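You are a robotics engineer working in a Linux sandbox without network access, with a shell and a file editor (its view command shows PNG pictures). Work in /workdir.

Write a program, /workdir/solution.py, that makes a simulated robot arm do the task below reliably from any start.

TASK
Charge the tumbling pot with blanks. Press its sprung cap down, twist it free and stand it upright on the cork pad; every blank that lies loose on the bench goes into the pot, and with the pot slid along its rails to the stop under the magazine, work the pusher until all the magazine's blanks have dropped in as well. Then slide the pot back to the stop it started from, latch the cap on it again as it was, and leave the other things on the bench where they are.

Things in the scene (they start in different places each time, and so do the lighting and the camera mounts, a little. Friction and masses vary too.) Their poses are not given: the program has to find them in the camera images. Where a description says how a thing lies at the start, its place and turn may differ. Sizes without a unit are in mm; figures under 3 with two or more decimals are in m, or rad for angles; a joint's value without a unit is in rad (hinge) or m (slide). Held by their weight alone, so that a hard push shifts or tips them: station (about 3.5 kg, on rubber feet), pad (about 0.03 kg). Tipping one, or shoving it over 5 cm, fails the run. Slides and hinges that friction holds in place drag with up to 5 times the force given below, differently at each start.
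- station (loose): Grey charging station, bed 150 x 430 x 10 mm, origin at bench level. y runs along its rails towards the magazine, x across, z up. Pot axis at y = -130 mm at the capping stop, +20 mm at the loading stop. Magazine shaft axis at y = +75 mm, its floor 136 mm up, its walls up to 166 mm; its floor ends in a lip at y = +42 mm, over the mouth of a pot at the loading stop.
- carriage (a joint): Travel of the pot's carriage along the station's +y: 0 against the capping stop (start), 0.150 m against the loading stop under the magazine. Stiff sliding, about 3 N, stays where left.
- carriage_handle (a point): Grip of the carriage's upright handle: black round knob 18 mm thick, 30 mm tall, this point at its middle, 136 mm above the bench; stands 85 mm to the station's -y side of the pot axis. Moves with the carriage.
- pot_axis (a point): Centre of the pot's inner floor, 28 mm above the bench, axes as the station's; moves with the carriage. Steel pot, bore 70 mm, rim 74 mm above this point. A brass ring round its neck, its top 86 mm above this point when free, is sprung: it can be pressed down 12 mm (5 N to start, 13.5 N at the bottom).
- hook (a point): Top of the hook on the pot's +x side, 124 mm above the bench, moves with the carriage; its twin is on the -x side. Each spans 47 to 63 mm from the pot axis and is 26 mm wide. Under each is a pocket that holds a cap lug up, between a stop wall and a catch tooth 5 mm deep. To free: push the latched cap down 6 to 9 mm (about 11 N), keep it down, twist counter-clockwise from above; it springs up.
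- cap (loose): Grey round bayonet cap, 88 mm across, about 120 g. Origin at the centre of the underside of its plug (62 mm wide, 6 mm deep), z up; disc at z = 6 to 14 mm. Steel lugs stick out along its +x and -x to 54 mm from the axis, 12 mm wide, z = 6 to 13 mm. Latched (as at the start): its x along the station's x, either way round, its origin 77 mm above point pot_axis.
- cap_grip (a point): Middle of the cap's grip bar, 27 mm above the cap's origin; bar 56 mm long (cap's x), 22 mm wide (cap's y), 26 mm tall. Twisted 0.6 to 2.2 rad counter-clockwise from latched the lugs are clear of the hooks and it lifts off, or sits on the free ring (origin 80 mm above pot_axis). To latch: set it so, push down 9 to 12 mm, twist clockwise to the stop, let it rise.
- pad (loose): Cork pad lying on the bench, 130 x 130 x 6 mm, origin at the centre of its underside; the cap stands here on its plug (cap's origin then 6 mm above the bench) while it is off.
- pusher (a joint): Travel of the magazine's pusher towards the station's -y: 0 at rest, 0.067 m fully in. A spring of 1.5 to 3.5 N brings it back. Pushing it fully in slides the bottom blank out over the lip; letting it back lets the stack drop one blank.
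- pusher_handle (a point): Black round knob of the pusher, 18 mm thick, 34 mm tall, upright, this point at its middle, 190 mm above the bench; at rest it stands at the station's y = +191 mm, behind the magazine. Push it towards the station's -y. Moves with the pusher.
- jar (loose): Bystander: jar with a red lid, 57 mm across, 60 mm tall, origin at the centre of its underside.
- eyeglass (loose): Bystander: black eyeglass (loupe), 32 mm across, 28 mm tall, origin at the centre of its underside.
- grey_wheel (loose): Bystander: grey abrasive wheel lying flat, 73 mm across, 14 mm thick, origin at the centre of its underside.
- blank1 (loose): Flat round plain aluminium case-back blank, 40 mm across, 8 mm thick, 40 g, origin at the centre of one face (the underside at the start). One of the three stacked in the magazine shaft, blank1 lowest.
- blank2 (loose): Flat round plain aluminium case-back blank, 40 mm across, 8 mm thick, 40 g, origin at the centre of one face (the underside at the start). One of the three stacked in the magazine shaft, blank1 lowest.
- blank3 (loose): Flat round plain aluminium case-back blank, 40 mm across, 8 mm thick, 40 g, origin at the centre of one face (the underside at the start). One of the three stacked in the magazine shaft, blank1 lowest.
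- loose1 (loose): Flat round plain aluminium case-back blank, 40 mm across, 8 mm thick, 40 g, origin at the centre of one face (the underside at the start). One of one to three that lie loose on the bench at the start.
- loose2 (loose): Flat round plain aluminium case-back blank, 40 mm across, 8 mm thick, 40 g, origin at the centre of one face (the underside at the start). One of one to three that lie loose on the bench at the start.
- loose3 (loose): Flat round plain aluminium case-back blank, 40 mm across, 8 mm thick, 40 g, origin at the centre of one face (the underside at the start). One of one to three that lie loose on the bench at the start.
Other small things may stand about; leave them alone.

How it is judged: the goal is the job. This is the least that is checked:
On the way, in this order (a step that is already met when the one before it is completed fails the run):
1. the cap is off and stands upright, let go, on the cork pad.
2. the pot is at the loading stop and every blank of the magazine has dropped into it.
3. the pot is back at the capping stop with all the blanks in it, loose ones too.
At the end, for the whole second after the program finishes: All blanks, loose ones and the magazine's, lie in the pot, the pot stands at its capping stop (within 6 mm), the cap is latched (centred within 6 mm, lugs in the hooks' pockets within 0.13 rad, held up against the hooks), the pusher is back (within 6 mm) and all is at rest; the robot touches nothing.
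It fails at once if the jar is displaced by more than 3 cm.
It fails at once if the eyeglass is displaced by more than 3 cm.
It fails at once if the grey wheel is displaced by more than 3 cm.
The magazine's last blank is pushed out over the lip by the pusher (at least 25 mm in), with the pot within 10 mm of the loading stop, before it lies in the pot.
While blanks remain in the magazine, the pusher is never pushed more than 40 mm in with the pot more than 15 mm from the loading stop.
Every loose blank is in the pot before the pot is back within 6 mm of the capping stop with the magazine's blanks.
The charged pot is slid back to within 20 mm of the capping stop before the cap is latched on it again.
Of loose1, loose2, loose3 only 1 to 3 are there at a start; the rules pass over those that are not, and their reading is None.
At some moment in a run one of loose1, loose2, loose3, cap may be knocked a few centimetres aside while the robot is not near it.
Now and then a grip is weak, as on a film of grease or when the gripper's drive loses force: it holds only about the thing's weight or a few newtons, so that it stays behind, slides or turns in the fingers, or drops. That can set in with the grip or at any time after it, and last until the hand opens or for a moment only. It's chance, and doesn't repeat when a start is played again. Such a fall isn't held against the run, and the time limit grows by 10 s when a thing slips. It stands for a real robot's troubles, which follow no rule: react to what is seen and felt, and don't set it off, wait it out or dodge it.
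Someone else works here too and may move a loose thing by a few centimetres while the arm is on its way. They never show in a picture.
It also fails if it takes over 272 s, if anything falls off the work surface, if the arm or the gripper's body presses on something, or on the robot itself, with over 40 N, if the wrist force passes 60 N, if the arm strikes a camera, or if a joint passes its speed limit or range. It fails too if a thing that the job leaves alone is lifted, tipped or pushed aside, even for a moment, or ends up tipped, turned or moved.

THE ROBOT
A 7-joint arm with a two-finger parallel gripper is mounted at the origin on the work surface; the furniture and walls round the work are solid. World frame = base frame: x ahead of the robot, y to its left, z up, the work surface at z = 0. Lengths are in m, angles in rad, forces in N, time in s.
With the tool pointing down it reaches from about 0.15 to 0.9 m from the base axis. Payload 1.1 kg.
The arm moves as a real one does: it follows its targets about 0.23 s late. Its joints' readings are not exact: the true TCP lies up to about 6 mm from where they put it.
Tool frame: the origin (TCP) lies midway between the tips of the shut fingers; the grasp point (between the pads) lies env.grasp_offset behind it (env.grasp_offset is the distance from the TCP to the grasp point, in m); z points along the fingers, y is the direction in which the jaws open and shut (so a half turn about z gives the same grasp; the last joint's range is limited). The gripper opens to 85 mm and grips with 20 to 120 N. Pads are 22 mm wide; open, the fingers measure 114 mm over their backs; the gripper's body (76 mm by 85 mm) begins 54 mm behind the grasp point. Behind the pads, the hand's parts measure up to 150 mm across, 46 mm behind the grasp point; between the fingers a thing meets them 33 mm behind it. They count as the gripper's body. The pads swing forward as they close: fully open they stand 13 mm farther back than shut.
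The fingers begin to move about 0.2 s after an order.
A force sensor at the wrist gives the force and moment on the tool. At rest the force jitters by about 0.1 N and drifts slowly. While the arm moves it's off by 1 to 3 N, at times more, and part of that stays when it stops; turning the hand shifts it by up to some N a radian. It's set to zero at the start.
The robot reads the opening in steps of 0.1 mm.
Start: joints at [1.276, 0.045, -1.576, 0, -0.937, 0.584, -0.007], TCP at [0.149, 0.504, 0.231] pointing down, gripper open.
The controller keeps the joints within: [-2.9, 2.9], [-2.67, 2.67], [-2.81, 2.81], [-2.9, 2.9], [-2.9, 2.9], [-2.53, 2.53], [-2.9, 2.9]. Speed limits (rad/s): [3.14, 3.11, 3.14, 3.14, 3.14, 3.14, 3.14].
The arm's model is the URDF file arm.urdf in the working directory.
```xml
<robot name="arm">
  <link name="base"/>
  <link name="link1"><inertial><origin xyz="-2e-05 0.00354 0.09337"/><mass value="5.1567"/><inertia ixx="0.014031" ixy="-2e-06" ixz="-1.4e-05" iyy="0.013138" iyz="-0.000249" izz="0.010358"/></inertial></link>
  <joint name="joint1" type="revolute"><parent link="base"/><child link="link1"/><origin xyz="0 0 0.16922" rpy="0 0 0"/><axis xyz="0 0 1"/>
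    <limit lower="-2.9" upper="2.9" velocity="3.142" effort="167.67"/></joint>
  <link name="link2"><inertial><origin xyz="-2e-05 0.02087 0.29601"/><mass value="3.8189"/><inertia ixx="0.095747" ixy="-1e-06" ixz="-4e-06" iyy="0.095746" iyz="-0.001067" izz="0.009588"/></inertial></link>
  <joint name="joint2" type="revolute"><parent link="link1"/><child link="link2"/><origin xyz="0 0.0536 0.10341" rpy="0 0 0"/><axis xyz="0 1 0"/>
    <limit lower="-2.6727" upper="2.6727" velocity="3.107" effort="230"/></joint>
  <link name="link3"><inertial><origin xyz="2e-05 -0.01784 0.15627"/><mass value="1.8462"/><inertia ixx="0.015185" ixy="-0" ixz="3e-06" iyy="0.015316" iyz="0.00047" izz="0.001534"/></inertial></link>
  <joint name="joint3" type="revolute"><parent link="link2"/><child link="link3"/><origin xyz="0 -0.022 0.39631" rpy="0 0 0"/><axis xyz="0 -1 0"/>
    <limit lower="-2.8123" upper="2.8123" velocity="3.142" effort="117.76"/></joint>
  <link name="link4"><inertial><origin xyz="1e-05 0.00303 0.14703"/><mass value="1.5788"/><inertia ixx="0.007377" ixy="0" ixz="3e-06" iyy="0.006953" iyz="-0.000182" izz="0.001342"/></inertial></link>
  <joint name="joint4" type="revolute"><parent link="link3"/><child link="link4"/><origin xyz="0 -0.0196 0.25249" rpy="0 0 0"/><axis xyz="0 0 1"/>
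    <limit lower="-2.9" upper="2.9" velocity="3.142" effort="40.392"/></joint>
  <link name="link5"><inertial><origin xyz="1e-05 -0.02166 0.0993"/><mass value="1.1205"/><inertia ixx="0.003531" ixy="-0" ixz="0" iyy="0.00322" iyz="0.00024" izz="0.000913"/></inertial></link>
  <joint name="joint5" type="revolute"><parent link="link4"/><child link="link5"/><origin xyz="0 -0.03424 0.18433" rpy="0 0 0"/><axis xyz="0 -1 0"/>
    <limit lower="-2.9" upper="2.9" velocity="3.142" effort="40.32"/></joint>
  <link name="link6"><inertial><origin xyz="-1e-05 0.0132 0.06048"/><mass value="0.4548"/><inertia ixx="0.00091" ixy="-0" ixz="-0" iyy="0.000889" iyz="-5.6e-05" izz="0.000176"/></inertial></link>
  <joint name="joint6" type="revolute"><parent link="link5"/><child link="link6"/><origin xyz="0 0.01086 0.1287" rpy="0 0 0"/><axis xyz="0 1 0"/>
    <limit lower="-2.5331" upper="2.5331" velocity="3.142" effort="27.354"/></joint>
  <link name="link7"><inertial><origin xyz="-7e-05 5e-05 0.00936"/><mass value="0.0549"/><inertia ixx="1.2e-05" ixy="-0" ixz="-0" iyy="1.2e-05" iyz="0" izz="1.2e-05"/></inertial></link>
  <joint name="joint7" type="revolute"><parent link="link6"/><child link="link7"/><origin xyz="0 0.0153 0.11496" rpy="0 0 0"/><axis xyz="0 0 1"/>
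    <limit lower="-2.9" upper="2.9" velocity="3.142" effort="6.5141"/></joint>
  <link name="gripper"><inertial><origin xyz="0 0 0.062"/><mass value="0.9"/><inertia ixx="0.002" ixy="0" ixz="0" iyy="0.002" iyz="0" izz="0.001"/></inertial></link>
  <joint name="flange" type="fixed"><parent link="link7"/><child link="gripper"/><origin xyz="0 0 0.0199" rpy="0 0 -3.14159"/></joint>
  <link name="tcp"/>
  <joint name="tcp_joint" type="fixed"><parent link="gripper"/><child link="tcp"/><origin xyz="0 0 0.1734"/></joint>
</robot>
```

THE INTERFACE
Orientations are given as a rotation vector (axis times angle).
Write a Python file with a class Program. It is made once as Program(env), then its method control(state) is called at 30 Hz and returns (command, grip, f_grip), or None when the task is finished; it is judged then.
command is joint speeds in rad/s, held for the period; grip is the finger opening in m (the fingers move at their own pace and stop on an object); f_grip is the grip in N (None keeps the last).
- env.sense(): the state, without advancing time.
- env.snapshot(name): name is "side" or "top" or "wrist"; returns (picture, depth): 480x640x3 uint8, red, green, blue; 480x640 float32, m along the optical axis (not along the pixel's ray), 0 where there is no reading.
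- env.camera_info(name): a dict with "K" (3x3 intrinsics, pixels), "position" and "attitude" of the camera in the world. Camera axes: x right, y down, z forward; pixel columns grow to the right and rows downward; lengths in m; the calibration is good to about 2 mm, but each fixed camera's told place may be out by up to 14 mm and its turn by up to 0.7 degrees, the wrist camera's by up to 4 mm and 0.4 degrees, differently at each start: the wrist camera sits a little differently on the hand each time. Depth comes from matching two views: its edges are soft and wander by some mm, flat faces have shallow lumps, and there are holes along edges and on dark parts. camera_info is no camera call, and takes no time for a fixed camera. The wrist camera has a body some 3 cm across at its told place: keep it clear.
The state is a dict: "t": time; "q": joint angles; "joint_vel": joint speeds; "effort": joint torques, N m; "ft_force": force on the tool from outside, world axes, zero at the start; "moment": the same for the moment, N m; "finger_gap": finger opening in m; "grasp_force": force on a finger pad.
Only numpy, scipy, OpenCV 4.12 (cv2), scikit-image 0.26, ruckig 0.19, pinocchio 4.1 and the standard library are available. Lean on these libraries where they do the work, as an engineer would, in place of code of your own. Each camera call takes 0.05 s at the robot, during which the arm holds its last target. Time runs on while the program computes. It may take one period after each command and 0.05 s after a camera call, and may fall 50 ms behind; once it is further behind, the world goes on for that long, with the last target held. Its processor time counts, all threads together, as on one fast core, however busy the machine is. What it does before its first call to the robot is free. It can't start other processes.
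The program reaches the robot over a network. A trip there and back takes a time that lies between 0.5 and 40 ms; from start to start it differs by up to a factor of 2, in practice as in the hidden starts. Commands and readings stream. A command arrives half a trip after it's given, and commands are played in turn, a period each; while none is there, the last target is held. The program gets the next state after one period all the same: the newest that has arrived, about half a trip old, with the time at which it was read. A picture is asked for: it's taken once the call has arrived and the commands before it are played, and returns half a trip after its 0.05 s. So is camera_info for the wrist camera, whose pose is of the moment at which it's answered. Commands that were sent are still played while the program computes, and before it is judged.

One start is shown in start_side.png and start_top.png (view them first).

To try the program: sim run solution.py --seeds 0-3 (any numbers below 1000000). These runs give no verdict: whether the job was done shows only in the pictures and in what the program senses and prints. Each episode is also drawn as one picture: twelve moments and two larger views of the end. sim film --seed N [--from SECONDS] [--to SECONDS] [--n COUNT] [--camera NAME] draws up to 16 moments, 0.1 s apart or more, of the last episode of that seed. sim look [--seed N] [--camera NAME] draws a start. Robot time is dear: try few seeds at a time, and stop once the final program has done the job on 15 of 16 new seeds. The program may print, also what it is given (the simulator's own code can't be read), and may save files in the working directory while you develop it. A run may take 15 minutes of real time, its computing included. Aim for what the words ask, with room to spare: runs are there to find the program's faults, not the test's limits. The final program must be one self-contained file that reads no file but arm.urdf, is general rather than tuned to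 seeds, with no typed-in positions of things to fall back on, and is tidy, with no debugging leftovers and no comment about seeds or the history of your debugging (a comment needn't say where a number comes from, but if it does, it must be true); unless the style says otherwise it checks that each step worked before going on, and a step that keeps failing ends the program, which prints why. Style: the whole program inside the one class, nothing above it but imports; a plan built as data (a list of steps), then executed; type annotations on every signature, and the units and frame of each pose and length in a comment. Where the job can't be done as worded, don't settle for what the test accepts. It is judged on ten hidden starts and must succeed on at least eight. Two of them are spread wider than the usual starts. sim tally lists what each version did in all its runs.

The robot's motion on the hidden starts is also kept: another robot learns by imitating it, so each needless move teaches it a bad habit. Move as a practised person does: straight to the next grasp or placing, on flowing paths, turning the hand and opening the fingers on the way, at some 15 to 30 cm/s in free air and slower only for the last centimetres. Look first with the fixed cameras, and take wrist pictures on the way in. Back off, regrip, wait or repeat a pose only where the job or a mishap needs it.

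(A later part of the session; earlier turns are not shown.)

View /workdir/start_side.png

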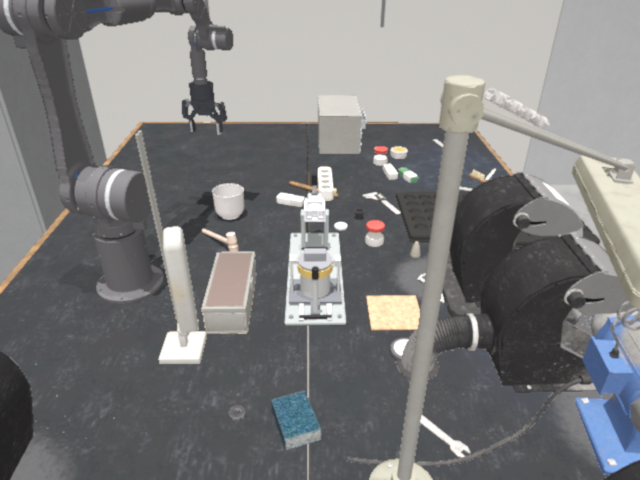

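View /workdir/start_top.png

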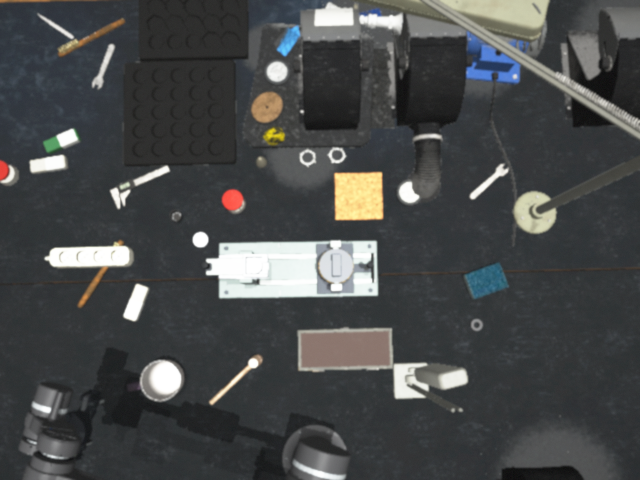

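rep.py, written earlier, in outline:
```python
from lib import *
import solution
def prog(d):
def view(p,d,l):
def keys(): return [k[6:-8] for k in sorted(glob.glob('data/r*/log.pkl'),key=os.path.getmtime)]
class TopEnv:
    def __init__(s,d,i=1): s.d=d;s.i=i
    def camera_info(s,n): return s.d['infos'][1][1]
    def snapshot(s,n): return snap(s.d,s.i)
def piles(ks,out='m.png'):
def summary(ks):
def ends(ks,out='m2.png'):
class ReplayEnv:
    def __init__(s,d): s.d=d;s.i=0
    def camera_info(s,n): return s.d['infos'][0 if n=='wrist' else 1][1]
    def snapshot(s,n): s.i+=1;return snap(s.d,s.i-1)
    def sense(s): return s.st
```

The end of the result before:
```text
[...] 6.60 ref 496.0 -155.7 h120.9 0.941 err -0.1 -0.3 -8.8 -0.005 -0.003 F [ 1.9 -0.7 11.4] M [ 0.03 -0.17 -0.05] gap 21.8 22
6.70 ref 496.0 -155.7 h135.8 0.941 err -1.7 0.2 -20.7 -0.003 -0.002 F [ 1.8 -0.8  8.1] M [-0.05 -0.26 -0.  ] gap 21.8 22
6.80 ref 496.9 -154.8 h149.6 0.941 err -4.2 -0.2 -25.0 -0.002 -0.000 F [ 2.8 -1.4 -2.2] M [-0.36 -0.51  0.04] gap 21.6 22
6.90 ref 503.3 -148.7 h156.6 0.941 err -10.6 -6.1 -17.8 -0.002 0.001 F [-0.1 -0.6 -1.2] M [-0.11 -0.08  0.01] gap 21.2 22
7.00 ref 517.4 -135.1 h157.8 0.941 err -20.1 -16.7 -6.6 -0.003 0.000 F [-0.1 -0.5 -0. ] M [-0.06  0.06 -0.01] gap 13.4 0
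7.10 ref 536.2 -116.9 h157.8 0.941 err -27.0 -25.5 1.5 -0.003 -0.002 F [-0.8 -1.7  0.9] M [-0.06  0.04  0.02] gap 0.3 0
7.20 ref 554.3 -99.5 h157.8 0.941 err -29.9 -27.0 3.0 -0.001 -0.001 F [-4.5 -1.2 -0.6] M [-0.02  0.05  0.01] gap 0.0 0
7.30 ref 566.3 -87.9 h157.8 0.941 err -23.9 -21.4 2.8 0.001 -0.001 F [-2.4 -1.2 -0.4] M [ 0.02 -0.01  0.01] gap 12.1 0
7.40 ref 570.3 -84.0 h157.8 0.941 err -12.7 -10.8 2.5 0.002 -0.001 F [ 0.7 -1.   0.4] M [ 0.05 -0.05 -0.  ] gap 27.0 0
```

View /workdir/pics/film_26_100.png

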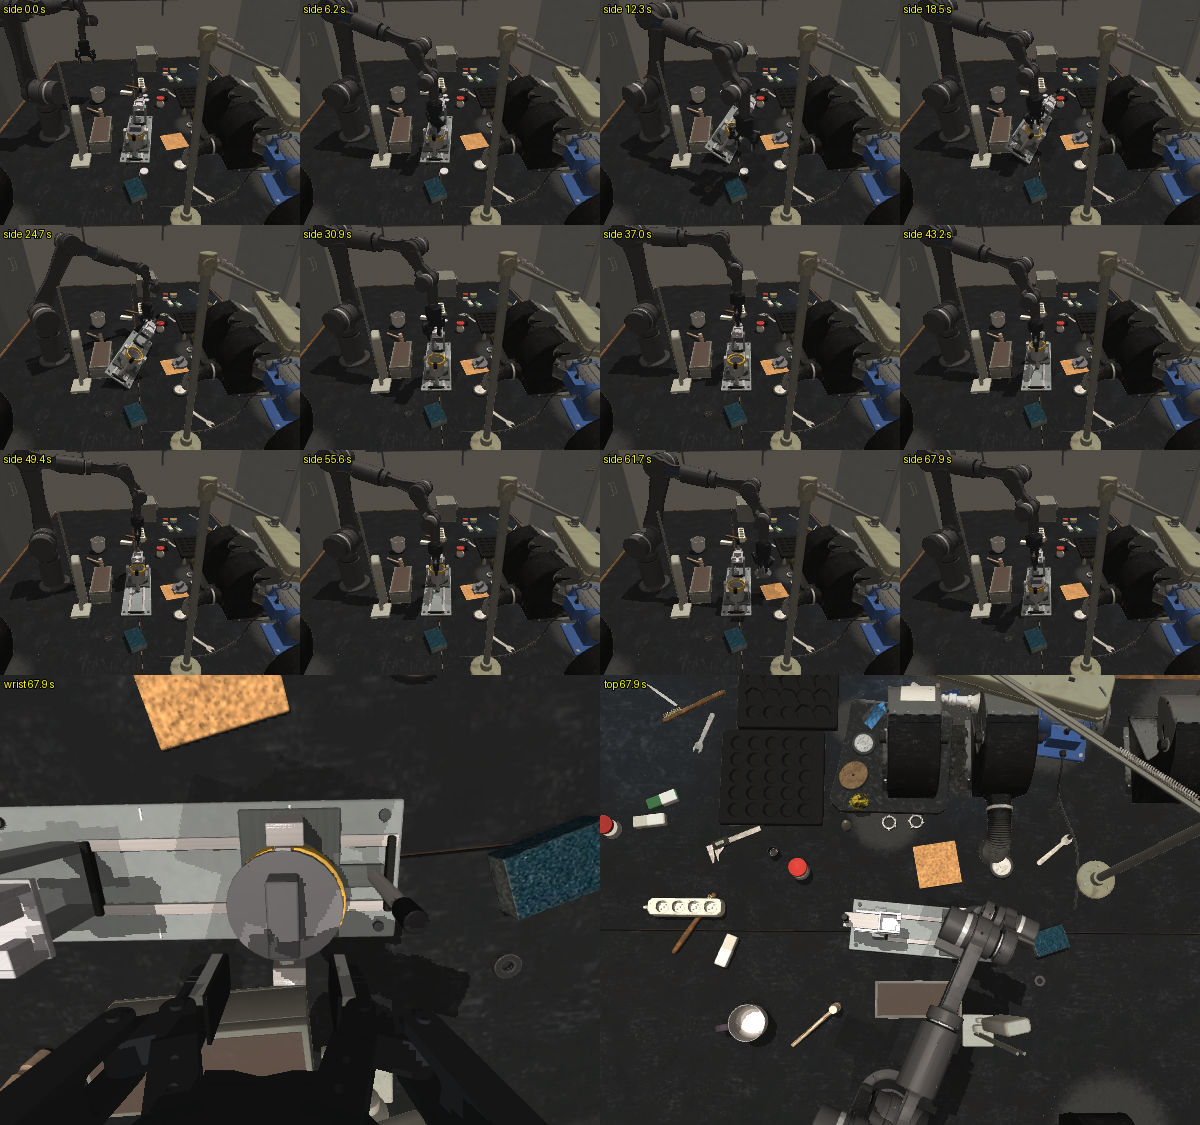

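```bash
cd /workdir && python3 -c "
from rep import *
for k in keys():
    d=load(k);ev=d['events']
    for t,n in ev:
        if n=='press_cap':
            L=[l for l in d['log'] if t-.1<=l[0]['t']<=t+2.8][::5]
            print(k[:6],'%4.1f'%t,' '.join('%2.0f'%l[0]['grasp_force'] for l in L),'|',' '.join('%.1f'%(l[0]['finger_gap']*1e3) for l in L[::2]))
d=load('0.3373');looks(d,0,32)
"; sim film --seed 100 --from 6.4 --to 9.4 --n 16 --camera wrist
```

```text
0.3638  4.7  0 62 62 63 63 63 63 63 63 63 63 63 63 63 62 62 62 62 | 26.0 20.9 20.9 20.9 20.9 20.9 20.9 20.9 20.9
0.3638 64.4 62 62 62 62 63 63 63 63 63 63 63 63 63 63 63  4  0  0 | 20.9 20.9 20.9 20.9 20.9 20.9 20.9 20.9 45.0
0.3638 70.5  0 62 63 63 64 64 64  5  0  0  0  0  0  0  0  0  0 | 26.0 20.9 20.9 20.9 45.0 45.0 45.0 45.0 47.9
0.3638 75.3 62 62 62 62 63  4  4  3  0  0  0 | 20.9 20.9 20.9 44.7 45.0 45.0
0.3571  4.3  0 63 63 63 63 64 65 65 64 65 65 65 64 64 63 62 62 62 | 29.8 20.9 20.9 20.9 20.9 20.9 20.9 20.9 20.9
0.3571 51.8 62 62 62 62 63 63 64 64 64 65 64 64 64 64 64 63 63 63 | 20.9 20.9 20.9 20.9 20.9 20.9 20.9 20.9 20.9
0.3669  4.2  0 62 63 63 63 64 65 64 65 65 65 64 64 64 63 62 62 62 | 26.0 20.9 20.9 20.9 20.9 20.9 20.9 20.9 20.9
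0.3669 40.1 61 61 61 62 63 63 65 64 64 64 65 65 64 64 64 64 63 62 | 21.0 21.0 21.0 21.0 21.0 21.0 21.0 21.0 21.0
0.3431  4.1  0 63 63 64 65 66 66 66 66 65 65 65 65 64 62 62 62 62 | 29.8 20.9 20.9 20.9 20.9 20.9 20.9 20.9 20.9
0.3431 38.0 61 61 61 63 63 65 65 65 66 66 65 65 65 65 67 72 66 63 | 21.0 21.0 21.0 21.0 21.0 21.0 21.0 21.0 21.0
0.3413  4.3  3 63 63 64 64 66 65 66 66 66 65 65 65 64 63 62 62 62 | 26.0 20.9 20.9 20.9 20.9 20.9 20.9 20.9 20.9
0.3413 48.9 61 61 61 62 63 64 64 64 64 65 65 65 64 64 64 67 63 63 | 21.0 21.0 21.0 21.0 21.0 21.0 21.0 21.0 21.0
0.3631  4.0  0 63 63 64 64 66 65 66 73 42 60 59 59 59 58 58 58 58 | 29.8 20.9 20.9 20.9 20.9 21.6 21.6 21.5 21.5
0.3631 50.1 61 61 61 63 64  4  4  2  0  0  0  0  0  0  0  0 63 | 21.0 21.0 21.0 47.4 48.0 48.0 48.0 48.0 20.9
0.3631 52.8  1 63 63 63 64 65 65 65 65 65 66 65 65 65 64 64 64  2 | 29.8 20.9 20.9 20.9 20.9 20.9 20.9 20.9 20.9
0.3446  3.9  2 63 63 63 64 65 65 65 65 66 65 65 65 64 62 62 62 62 | 29.8 20.9 20.9 20.9 20.9 20.9 20.9 20.9 20.9
0.3446 46.3 61 61 61 62 63 63 64 64 64 65 65 64 64 64 64 65 63 63 | 20.9 20.9 20.9 20.9 20.9 20.9 20.9 20.9 20.9
0.3739  4.3  0 63 63 64 65 65 65 65 66 65 65 65 64 63 62 62 62 62 | 24.7 20.9 20.9 20.9 20.9 20.9 20.9 20.9 20.9
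0.3739 54.1 61 61 61 63 63 64 65 64 65 65 65 65 64 64 64 64 64 63 | 20.9 20.9 20.9 20.9 20.9 20.9 20.9 20.9 20.9
0.3676  4.4  0 63 63 63 64 65 65 65 65 66 66 65 65 64 63 62 62 62 | 26.0 20.9 20.9 20.9 20.9 20.9 20.9 20.9 20.9
0.3676 51.5 61 61 61 62 63 63 64 64 64 64 64 64 64 64 64 65 66 63 | 20.9 20.9 20.9 20.9 20.9 20.9 20.9 20.9 20.9
0.3714  4.5  0 63 63 64 65 66 65 65 66 66 65 65 65 64 62 62 62 62 | 29.8 20.9 20.9 20.9 20.9 20.9 20.9 20.9 20.9
0.3714 55.6 59 59 58 58 58 59 59 59 60 60 60 60 59 59 59 59 58 58 | 21.0 21.0 21.0 21.0 21.0 21.0 21.0 21.0 21.0
0.3433  4.6  0 63 63 63 64 65 65 64 65 65 65 64 64 63 62 62 62 62 | 24.7 20.9 20.9 20.9 20.9 20.9 20.9 20.9 20.9
0.3433 42.2 57 57 57 57 59 59 60 60 61 61 61 61 60 60 60 61 59 59 | 21.3 21.3 20.9 20.9 21.0 21.0 20.9 20.9 20.9
0.3503  4.3  0 62 63 63 63 64 64 64 64 65 72 21 20 20 17 18 20 20 | 24.7 20.9 20.9 20.9 20.9 20.9 21.8 21.8 21.6
0.3503 44.7 57 57 57 56 56 58 58 59 59 59 59 59 59 59 59 59 59 58 | 21.5 21.5 21.5 20.9 20.9 20.9 20.9 20.9 20.9
0.3536  4.7  0 62 62 63 63 64 64 64 64 64 64 64 64 63 62 62 62 62 | 26.0 20.9 20.9 20.9 20.9 20.9 20.9 20.9 20.9
0.3629  4.7  0 63 63 63 63 65 64 64 65 65 65 64 64 63 62 62 62 62 | 29.8 20.9 20.9 20.9 20.9 20.9 20.9 20.9 20.9
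0.3652  4.8  0 63 63 63 64 64 65 65 65 65 65 65 65 64 64 63 62 62 | 26.0 20.9 20.9 20.9 20.9 20.9 20.9 20.9 20.9
0.3476  4.5  0 62 62 63 63 64 64 64 64 65 65 64 64 64 63 62 62 62 | 29.8 20.9 20.9 20.9 20.9 20.9 20.9 20.9 20.9
0.3443  4.2  0 62 63 63 63 64 64 64 65 65 65 64 64 64 62 62 62 62 | 26.0 20.9 20.9 20.9 20.9 20.9 20.9 20.9 20.9
0.3443 43.9 25 25 25 25 25 25 25 24 25 25 24 23 22 21 25 31 24 17 | 21.6 21.6 21.6 21.8 21.8 21.8 21.8 21.8 22.0
0.3472  4.5  0 63 25 23 23 23 22 23 23 22 21 20 19 22 20 22  0  0 | 26.0 21.6 21.8 21.8 21.9 21.9 21.9 21.6 0.3
0.3472 46.2 61 61 61 62 63 63 64 64 64 64 64 64 63 63 63 65 63 62 | 20.9 20.9 20.9 20.9 20.9 20.9 20.9 20.9 20.9
0.3253  4.5  2 63  7  6  7  7 11 11 12 57 57 57 57 57 56 57 59 61 | 26.0 21.9 22.0 22.2 25.7 22.9 22.9 22.9 21.2
0.3253 54.2 62 62 62 63 63 63 64 64 64 64 65 64 64 64 64 64 65 63 | 20.9 20.9 20.9 20.9 20.9 20.9 20.9 20.9 20.9
0.3373  4.6  0 63 15  7  7 11 11 12 59 58 58 58 58 57 57 59 59 62 | 29.8 21.8 22.0 22.3 22.5 22.5 22.5 22.3 21.2
0.3373 62.8 62 62 62 63 63 64 64 64 64 64 64 64 64 64 64 63 63 63 | 20.9 20.9 20.9 20.9 20.9 20.9 20.9 20.9 20.9
  1.6 #2 None [0.267 0.262 0.233] fill 0.000 bench -0.0045 yaw -0.1293 car 0.0005 nb 3 cpu 0.029
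  2.5 #3 None [0.363 0.051 0.232] fill 0.000 bench -0.0044 yaw -0.1293 car 0.0005 nb 3 cpu 0.048 pad[ 0.68   -0.1489]
  3.2 #4 None [ 0.436 -0.105  0.231] fill 0.000 bench -0.0047 yaw -0.1510 car -0.0008 nb 3 cpu 0.049 mag[0.5045 0.0174] pot[ 0.4739 -0.1835] cap[ 0.4736 -0.1834]h0.1454 y3.01 t0.01 b0[ 0.5009 -0.3574]h0.0081
  3.6 #5 None [ 0.468 -0.179  0.187] fill 0.000 bench -0.0049 yaw -0.1510 car 0.0018 nb 3 cpu 0.057 pot[ 0.4735 -0.1814] cap[ 0.4735 -0.1813]h0.1454 y2.99 t0.00 pad[ 0.6799 -0.1484] b0[ 0.5018 -0.3567]h0.0080
  7.7 #6 cap [ 0.471 -0.18   0.172] fill 0.000 bench -0.0051 yaw -0.1510 car 0.0018 nb 3 cpu 0.042 pad[ 0.6799 -0.1486] b0[ 0.5008 -0.3563]h0.0080
  8.1 #7 cap [ 0.472 -0.181  0.189] fill 0.000 bench -0.0052 yaw -0.1510 car 0.0018 nb 3 cpu 0.053 pad[ 0.6799 -0.1486] b0[ 0.5006 -0.3562]h0.0081
  8.8 #8 cap [ 0.537 -0.173  0.188] fill 0.000 bench -0.0053 yaw -0.1510 car 0.0018 nb 3 cpu 0.051 pad[ 0.6844 -0.1479]
  9.2 #9 cap [ 0.62  -0.162  0.144] fill 0.000 bench -0.0053 yaw -0.1510 car 0.0018 nb 3 cpu 0.046 pad[ 0.6842 -0.1467]
  9.5 #10 cap [ 0.675 -0.153  0.087] fill 0.000 bench -0.0057 yaw -0.1510 car 0.0018 nb 3 cpu 0.046 pad[ 0.6841 -0.1455]
 10.9 #11 None [ 0.686 -0.146  0.072] fill 0.000 bench -0.0055 yaw -0.1510 car 0.0018 nb 3 cpu 0.052 cap[ 0.6834 -0.1482]h0.0460 y0.79 t0.01 pad[ 0.684  -0.1452]
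 11.6 #12 None [ 0.625 -0.217  0.149] fill 0.000 bench -0.0061 yaw -0.1510 car 0.0018 nb 3 cpu 0.052 cap[ 0.6853 -0.1484]h0.0460 y0.79 t0.00 pad[ 0.6851 -0.1454] b0[ 0.5026 -0.3552]h0.0080
 12.4 #13 None [ 0.507 -0.353  0.122] fill 0.000 bench -0.0063 yaw -0.1510 car 0.0018 nb 3 cpu 0.053 b0[ 0.5035 -0.3577]h0.0081
 12.8 #14 None [ 0.505 -0.358  0.053] fill 0.000 bench -0.0061 yaw -0.1510 car 0.0018 nb 3 cpu 0.060 b0[ 0.5032 -0.3573]h0.0081
 15.0 #15 blank [ 0.496 -0.305  0.194] fill 0.000 bench -0.0057 yaw -0.1510 car 0.0018 nb 2 cpu 0.047 pad[ 0.6857 -0.1482]
 19.4 #16 None [ 0.473 -0.18   0.137] fill 0.000 bench -0.0057 yaw -0.1510 car 0.0018 nb 2 cpu 0.065 pad[ 0.6852 -0.148 ]
 20.0 #17 None [ 0.475 -0.182  0.21 ] fill 0.000 bench -0.0052 yaw -0.1510 car 0.0018 nb 2 cpu 0.042 cap[ 0.7213 -0.136 ]h0.0459 y0.82 t0.01 pad[ 0.6852 -0.148 ]
 21.1 #19 None [ 0.475 -0.182  0.245] fill 0.000 bench -0.0053 yaw -0.1510 car 0.0018 nb 3 cpu 0.043 pad[ 0.6852 -0.148 ] b0[ 0.4456 -0.1773]h0.0625
 23.1 #20 None [0.553 0.238 0.208] fill 0.000 bench -0.0057 yaw -0.1510 car 0.0018 nb 3 cpu 0.043 b0[0.5741 0.3565]h0.0080 b1[0.5683 0.4281]h0.0080
 23.7 #21 None [0.566 0.33  0.123] fill 0.000 bench -0.0059 yaw -0.1510 car 0.0018 nb 3 cpu 0.047 b0[0.5711 0.3555]h0.0081 b1[0.5663 0.4276]h0.0081
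 24.1 #22 None [0.571 0.352 0.054] fill 0.000 bench -0.0064 yaw -0.1510 car 0.0018 nb 3 cpu 0.038 b0[0.5705 0.356 ]h0.0081
 27.3 #23 blank [ 0.493 -0.089  0.224] fill 0.000 bench -0.0052 yaw -0.1510 car 0.0018 nb 2 cpu 0.051 pad[ 0.685  -0.1467]
 30.2 #24 None [ 0.465 -0.178  0.138] fill 0.000 bench -0.0052 yaw -0.1510 car 0.0018 nb 2 cpu 0.059 pad[ 0.6848 -0.1467]
 30.9 #25 None [ 0.475 -0.182  0.211] fill 0.048 bench -0.0054 yaw -0.1510 car -0.0196 nb 2 cpu 0.041 pot[ 0.4764 -0.2035] cap[ 0.721  -0.1359]h0.0460 y0.78 t0.01 pad[ 0.6848 -0.1467]
picture: /workdir/pics/part_3_100.png
```

View /workdir/pics/part_3_100.png

```bash
cd /workdir && python3 -c "
from rep import *
d=load('0.3253');looks(d,3,12)
a=load('0.3373')
ims=[snap(a,5)[0],snap(a,6)[0],snap(a,7)[0]]+[snap(d,l['i'])[0] for l in d['looks'] if 3.3<l['t']<9][:3]
cv2.imwrite('m.png',np.vstack([np.hstack(ims[:3]),np.hstack(ims[3:])])[...,::-1])
for k in keys()[:-2]:
    d=load(k);ev=d['events'];t=[t for t,n in ev if n=='twist_cap'][0]
    L=[l for l in d['log'] if t+.8<=l[0]['t']<=t+2.5];h=np.array([l[2][2]-l[4] for l in L]);i0=np.argmax(np.array([l[1][2]-l[4] for l in L])>.111)
    print(k[:6],'minFz %.1f'%min(l[0]['ft_force'][2] for l in L),[((L[np.argmax(h>z)][2]-L[0][1])[:2]*1e3).round(1) for z in (.108,.118,.125,.132,.138)])
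"
```

View /workdir/m.png

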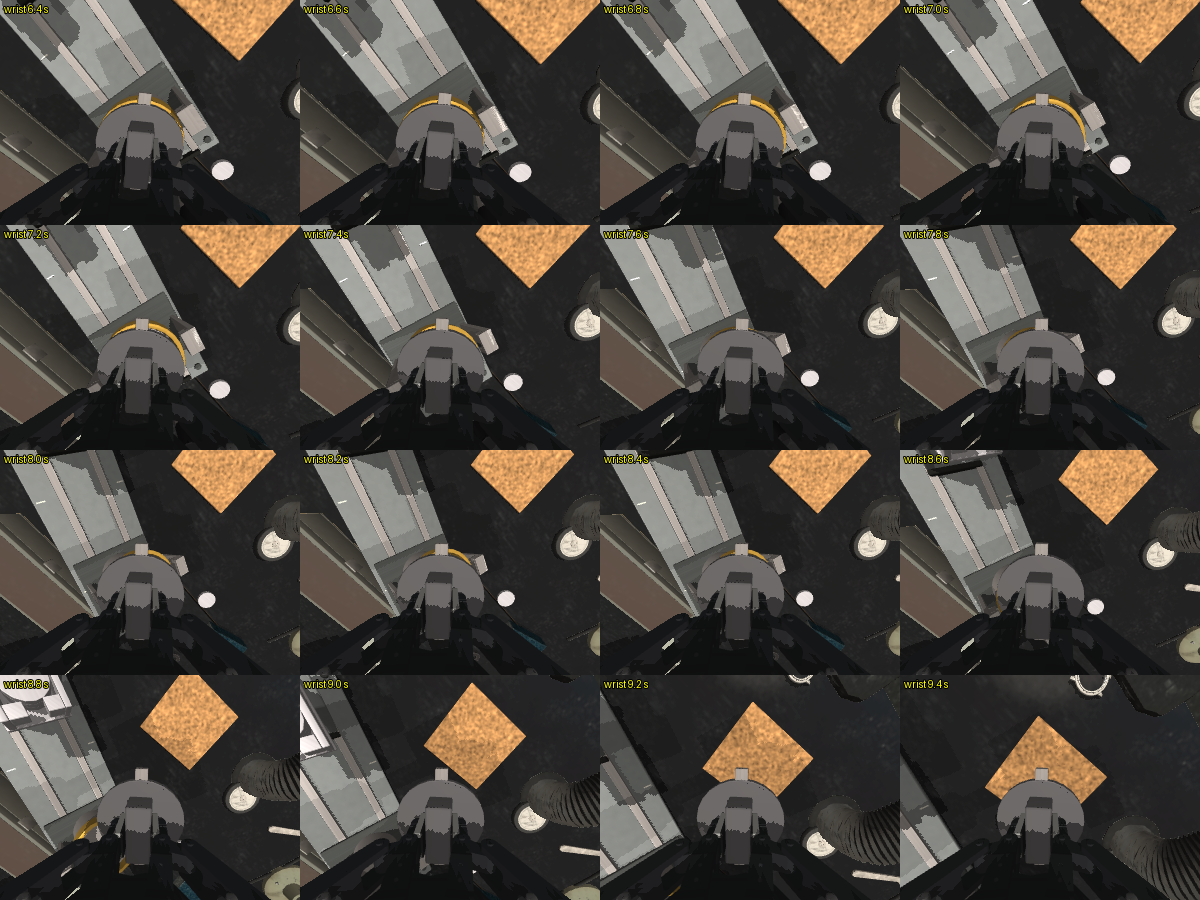

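```text
  3.0 #4 None [ 0.411 -0.039  0.231] fill 0.000 bench -0.0043 yaw 0.0206 car -0.0008 nb 3 cpu 0.049 mag[0.4563 0.0863] pot[ 0.4605 -0.117 ] cap[ 0.4598 -0.1172]h0.1451 y0.02 t0.00 b0[0.512  0.2643]h0.0081 b1[ 0.5442 -0.2793]h0.0082
  3.5 #5 None [ 0.452 -0.114  0.183] fill 0.000 bench -0.0046 yaw 0.0206 car 0.0012 nb 3 cpu 0.056 pot[ 0.4605 -0.1173] cap[ 0.4602 -0.1176]h0.1451 y0.01 t0.00 pad[0.6453 0.0972] b0[ 0.5439 -0.2805]h0.0080
  7.8 #6 cap [ 0.461 -0.119  0.179] fill 0.000 bench -0.0049 yaw 0.0206 car -0.0019 nb 3 cpu 0.047 pot[ 0.4211 -0.1213] b0[ 0.5438 -0.2808]h0.0080
  8.6 #7 cap [ 0.544 -0.021  0.179] fill 0.000 bench -0.0054 yaw 0.0206 car -0.0019 nb 3 cpu 0.057 pad[0.6453 0.0972]
  9.0 #8 cap [0.603 0.048 0.145] fill 0.000 bench -0.0053 yaw 0.0206 car -0.0019 nb 3 cpu 0.051 pad[0.6564 0.1094] b0[0.5123 0.2647]h0.0081
  9.4 #9 cap [0.647 0.1   0.084] fill 0.000 bench -0.0054 yaw 0.0206 car -0.0019 nb 3 cpu 0.045 pad[0.6563 0.1107] b0[0.6448 0.2347]h0.0079
 10.8 #10 None [0.658 0.111 0.071] fill 0.000 bench -0.0061 yaw 0.0206 car -0.0019 nb 3 cpu 0.050 cap[0.655  0.1072]h0.0460 y1.02 t0.00 pad[0.6565 0.1113] b0[0.6448 0.2351]h0.0080
 11.4 #11 None [0.653 0.159 0.1  ] fill 0.000 bench -0.0061 yaw 0.0206 car -0.0019 nb 3 cpu 0.051 cap[0.6551 0.1067]h0.0459 y1.01 t0.00 pad[0.6565 0.1113] b0[0.6448 0.2347]h0.0080 b1[0.5124 0.2657]h0.0080
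 11.8 #12 None [0.649 0.233 0.053] fill 0.000 bench -0.0061 yaw 0.0206 car -0.0019 nb 3 cpu 0.051 pad[0.656  0.1123] b0[0.6434 0.2361]h0.0081 b1[0.5114 0.2666]h0.0080
0.3638 minFz -2.2 [array([ 2.5, -0.5]), array([ 2. , -0.4]), array([ 0.7, -0.1]), array([-0.5,  0.2]), array([-1.3,  0.4])]
0.3571 minFz -4.8 [array([ 1.2, -0.6]), array([-2.1,  0.3]), array([-2.8,  0.5]), array([-2.8,  0.5]), array([-3.6,  0.7])]
0.3669 minFz -3.7 [array([ 1.5, -0.6]), array([-1.9, -0.2]), array([-2.7, -0.2]), array([-3.3, -0.2]), array([-4.3, -0.2])]
0.3431 minFz -3.8 [array([ 0.9, -0.1]), array([-2.3,  0.2]), array([-2.5,  0.2]), array([-2.6,  0.2]), array([-3.6,  0.3])]
0.3413 minFz -3.2 [array([1.7, 0.1]), array([-2.1,  0. ]), array([-2.7,  0. ]), array([-3.2, -0. ]), array([-4.3, -0. ])]
0.3631 minFz -2.3 [array([ 1.6, -0.1]), array([-2. , -0.1]), array([-2.8, -0.1]), array([-2.8, -0.1]), array([-3.7, -0. ])]
0.3446 minFz -3.7 [array([ 1.6, -0.2]), array([-2. , -0.1]), array([-2.2, -0.1]), array([-2.3, -0.1]), array([-3.4, -0.1])]
0.3739 minFz -2.9 [array([ 1.5, -0.6]), array([-2.1,  0.2]), array([-2.3,  0.3]), array([-2.4,  0.3]), array([-3.4,  0.6])]
0.3676 minFz -3.9 [array([ 1.6, -0.5]), array([-2.3,  0.5]), array([-2.4,  0.6]), array([-3.1,  0.7]), array([-4.1,  1. ])]
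0.3714 minFz -4.3 [array([ 1.7, -0.3]), array([-2.1,  0.9]), array([-2.2,  0.9]), array([-2.3,  1. ]), array([-3.4,  1.3])]
0.3433 minFz -3.5 [array([ 1.4, -0.5]), array([-2.1,  0.9]), array([-2.1,  1. ]), array([-2.1,  1. ]), array([-3.3,  1.4])]
0.3503 minFz -2.1 [array([ 1.3, -0. ]), array([-2.3,  0.8]), array([-3.,  1.]), array([-4.4,  1.2]), array([-4.4,  1.2])]
0.3536 minFz -3.4 [array([ 1.4, -0.7]), array([-2.4,  0.9]), array([-2.3,  0.9]), array([-2.3,  0.9]), array([-2.9,  1.4])]
0.3629 minFz -3.3 [array([ 1.7, -0.5]), array([-1.7,  1. ]), array([-2.7,  1.4]), array([-2.8,  1.6]), array([-3. ,  2.1])]
0.3652 minFz -2.8 [array([ 1.3, -0.7]), array([-2. ,  0.8]), array([-2.3,  1. ]), array([-2.4,  1. ]), array([-3. ,  1.3])]
0.3476 minFz -2.6 [array([ 1.6, -0.5]), array([-2.1,  0.8]), array([-2.4,  1. ]), array([-2.6,  1.1]), array([-2.9,  1.7])]
0.3443 minFz -3.9 [array([ 1.6, -0.2]), array([-2.7,  0.1]), array([-2.4,  0.1]), array([-2.7, -0.4]), array([-2.7, -0.4])]
0.3472 minFz -2.2 [array([ 1.3, -0.7]), array([-3. ,  0.7]), array([-3.3,  0.8]), array([-3.3,  0.8]), array([-3.3,  0.9])]
```

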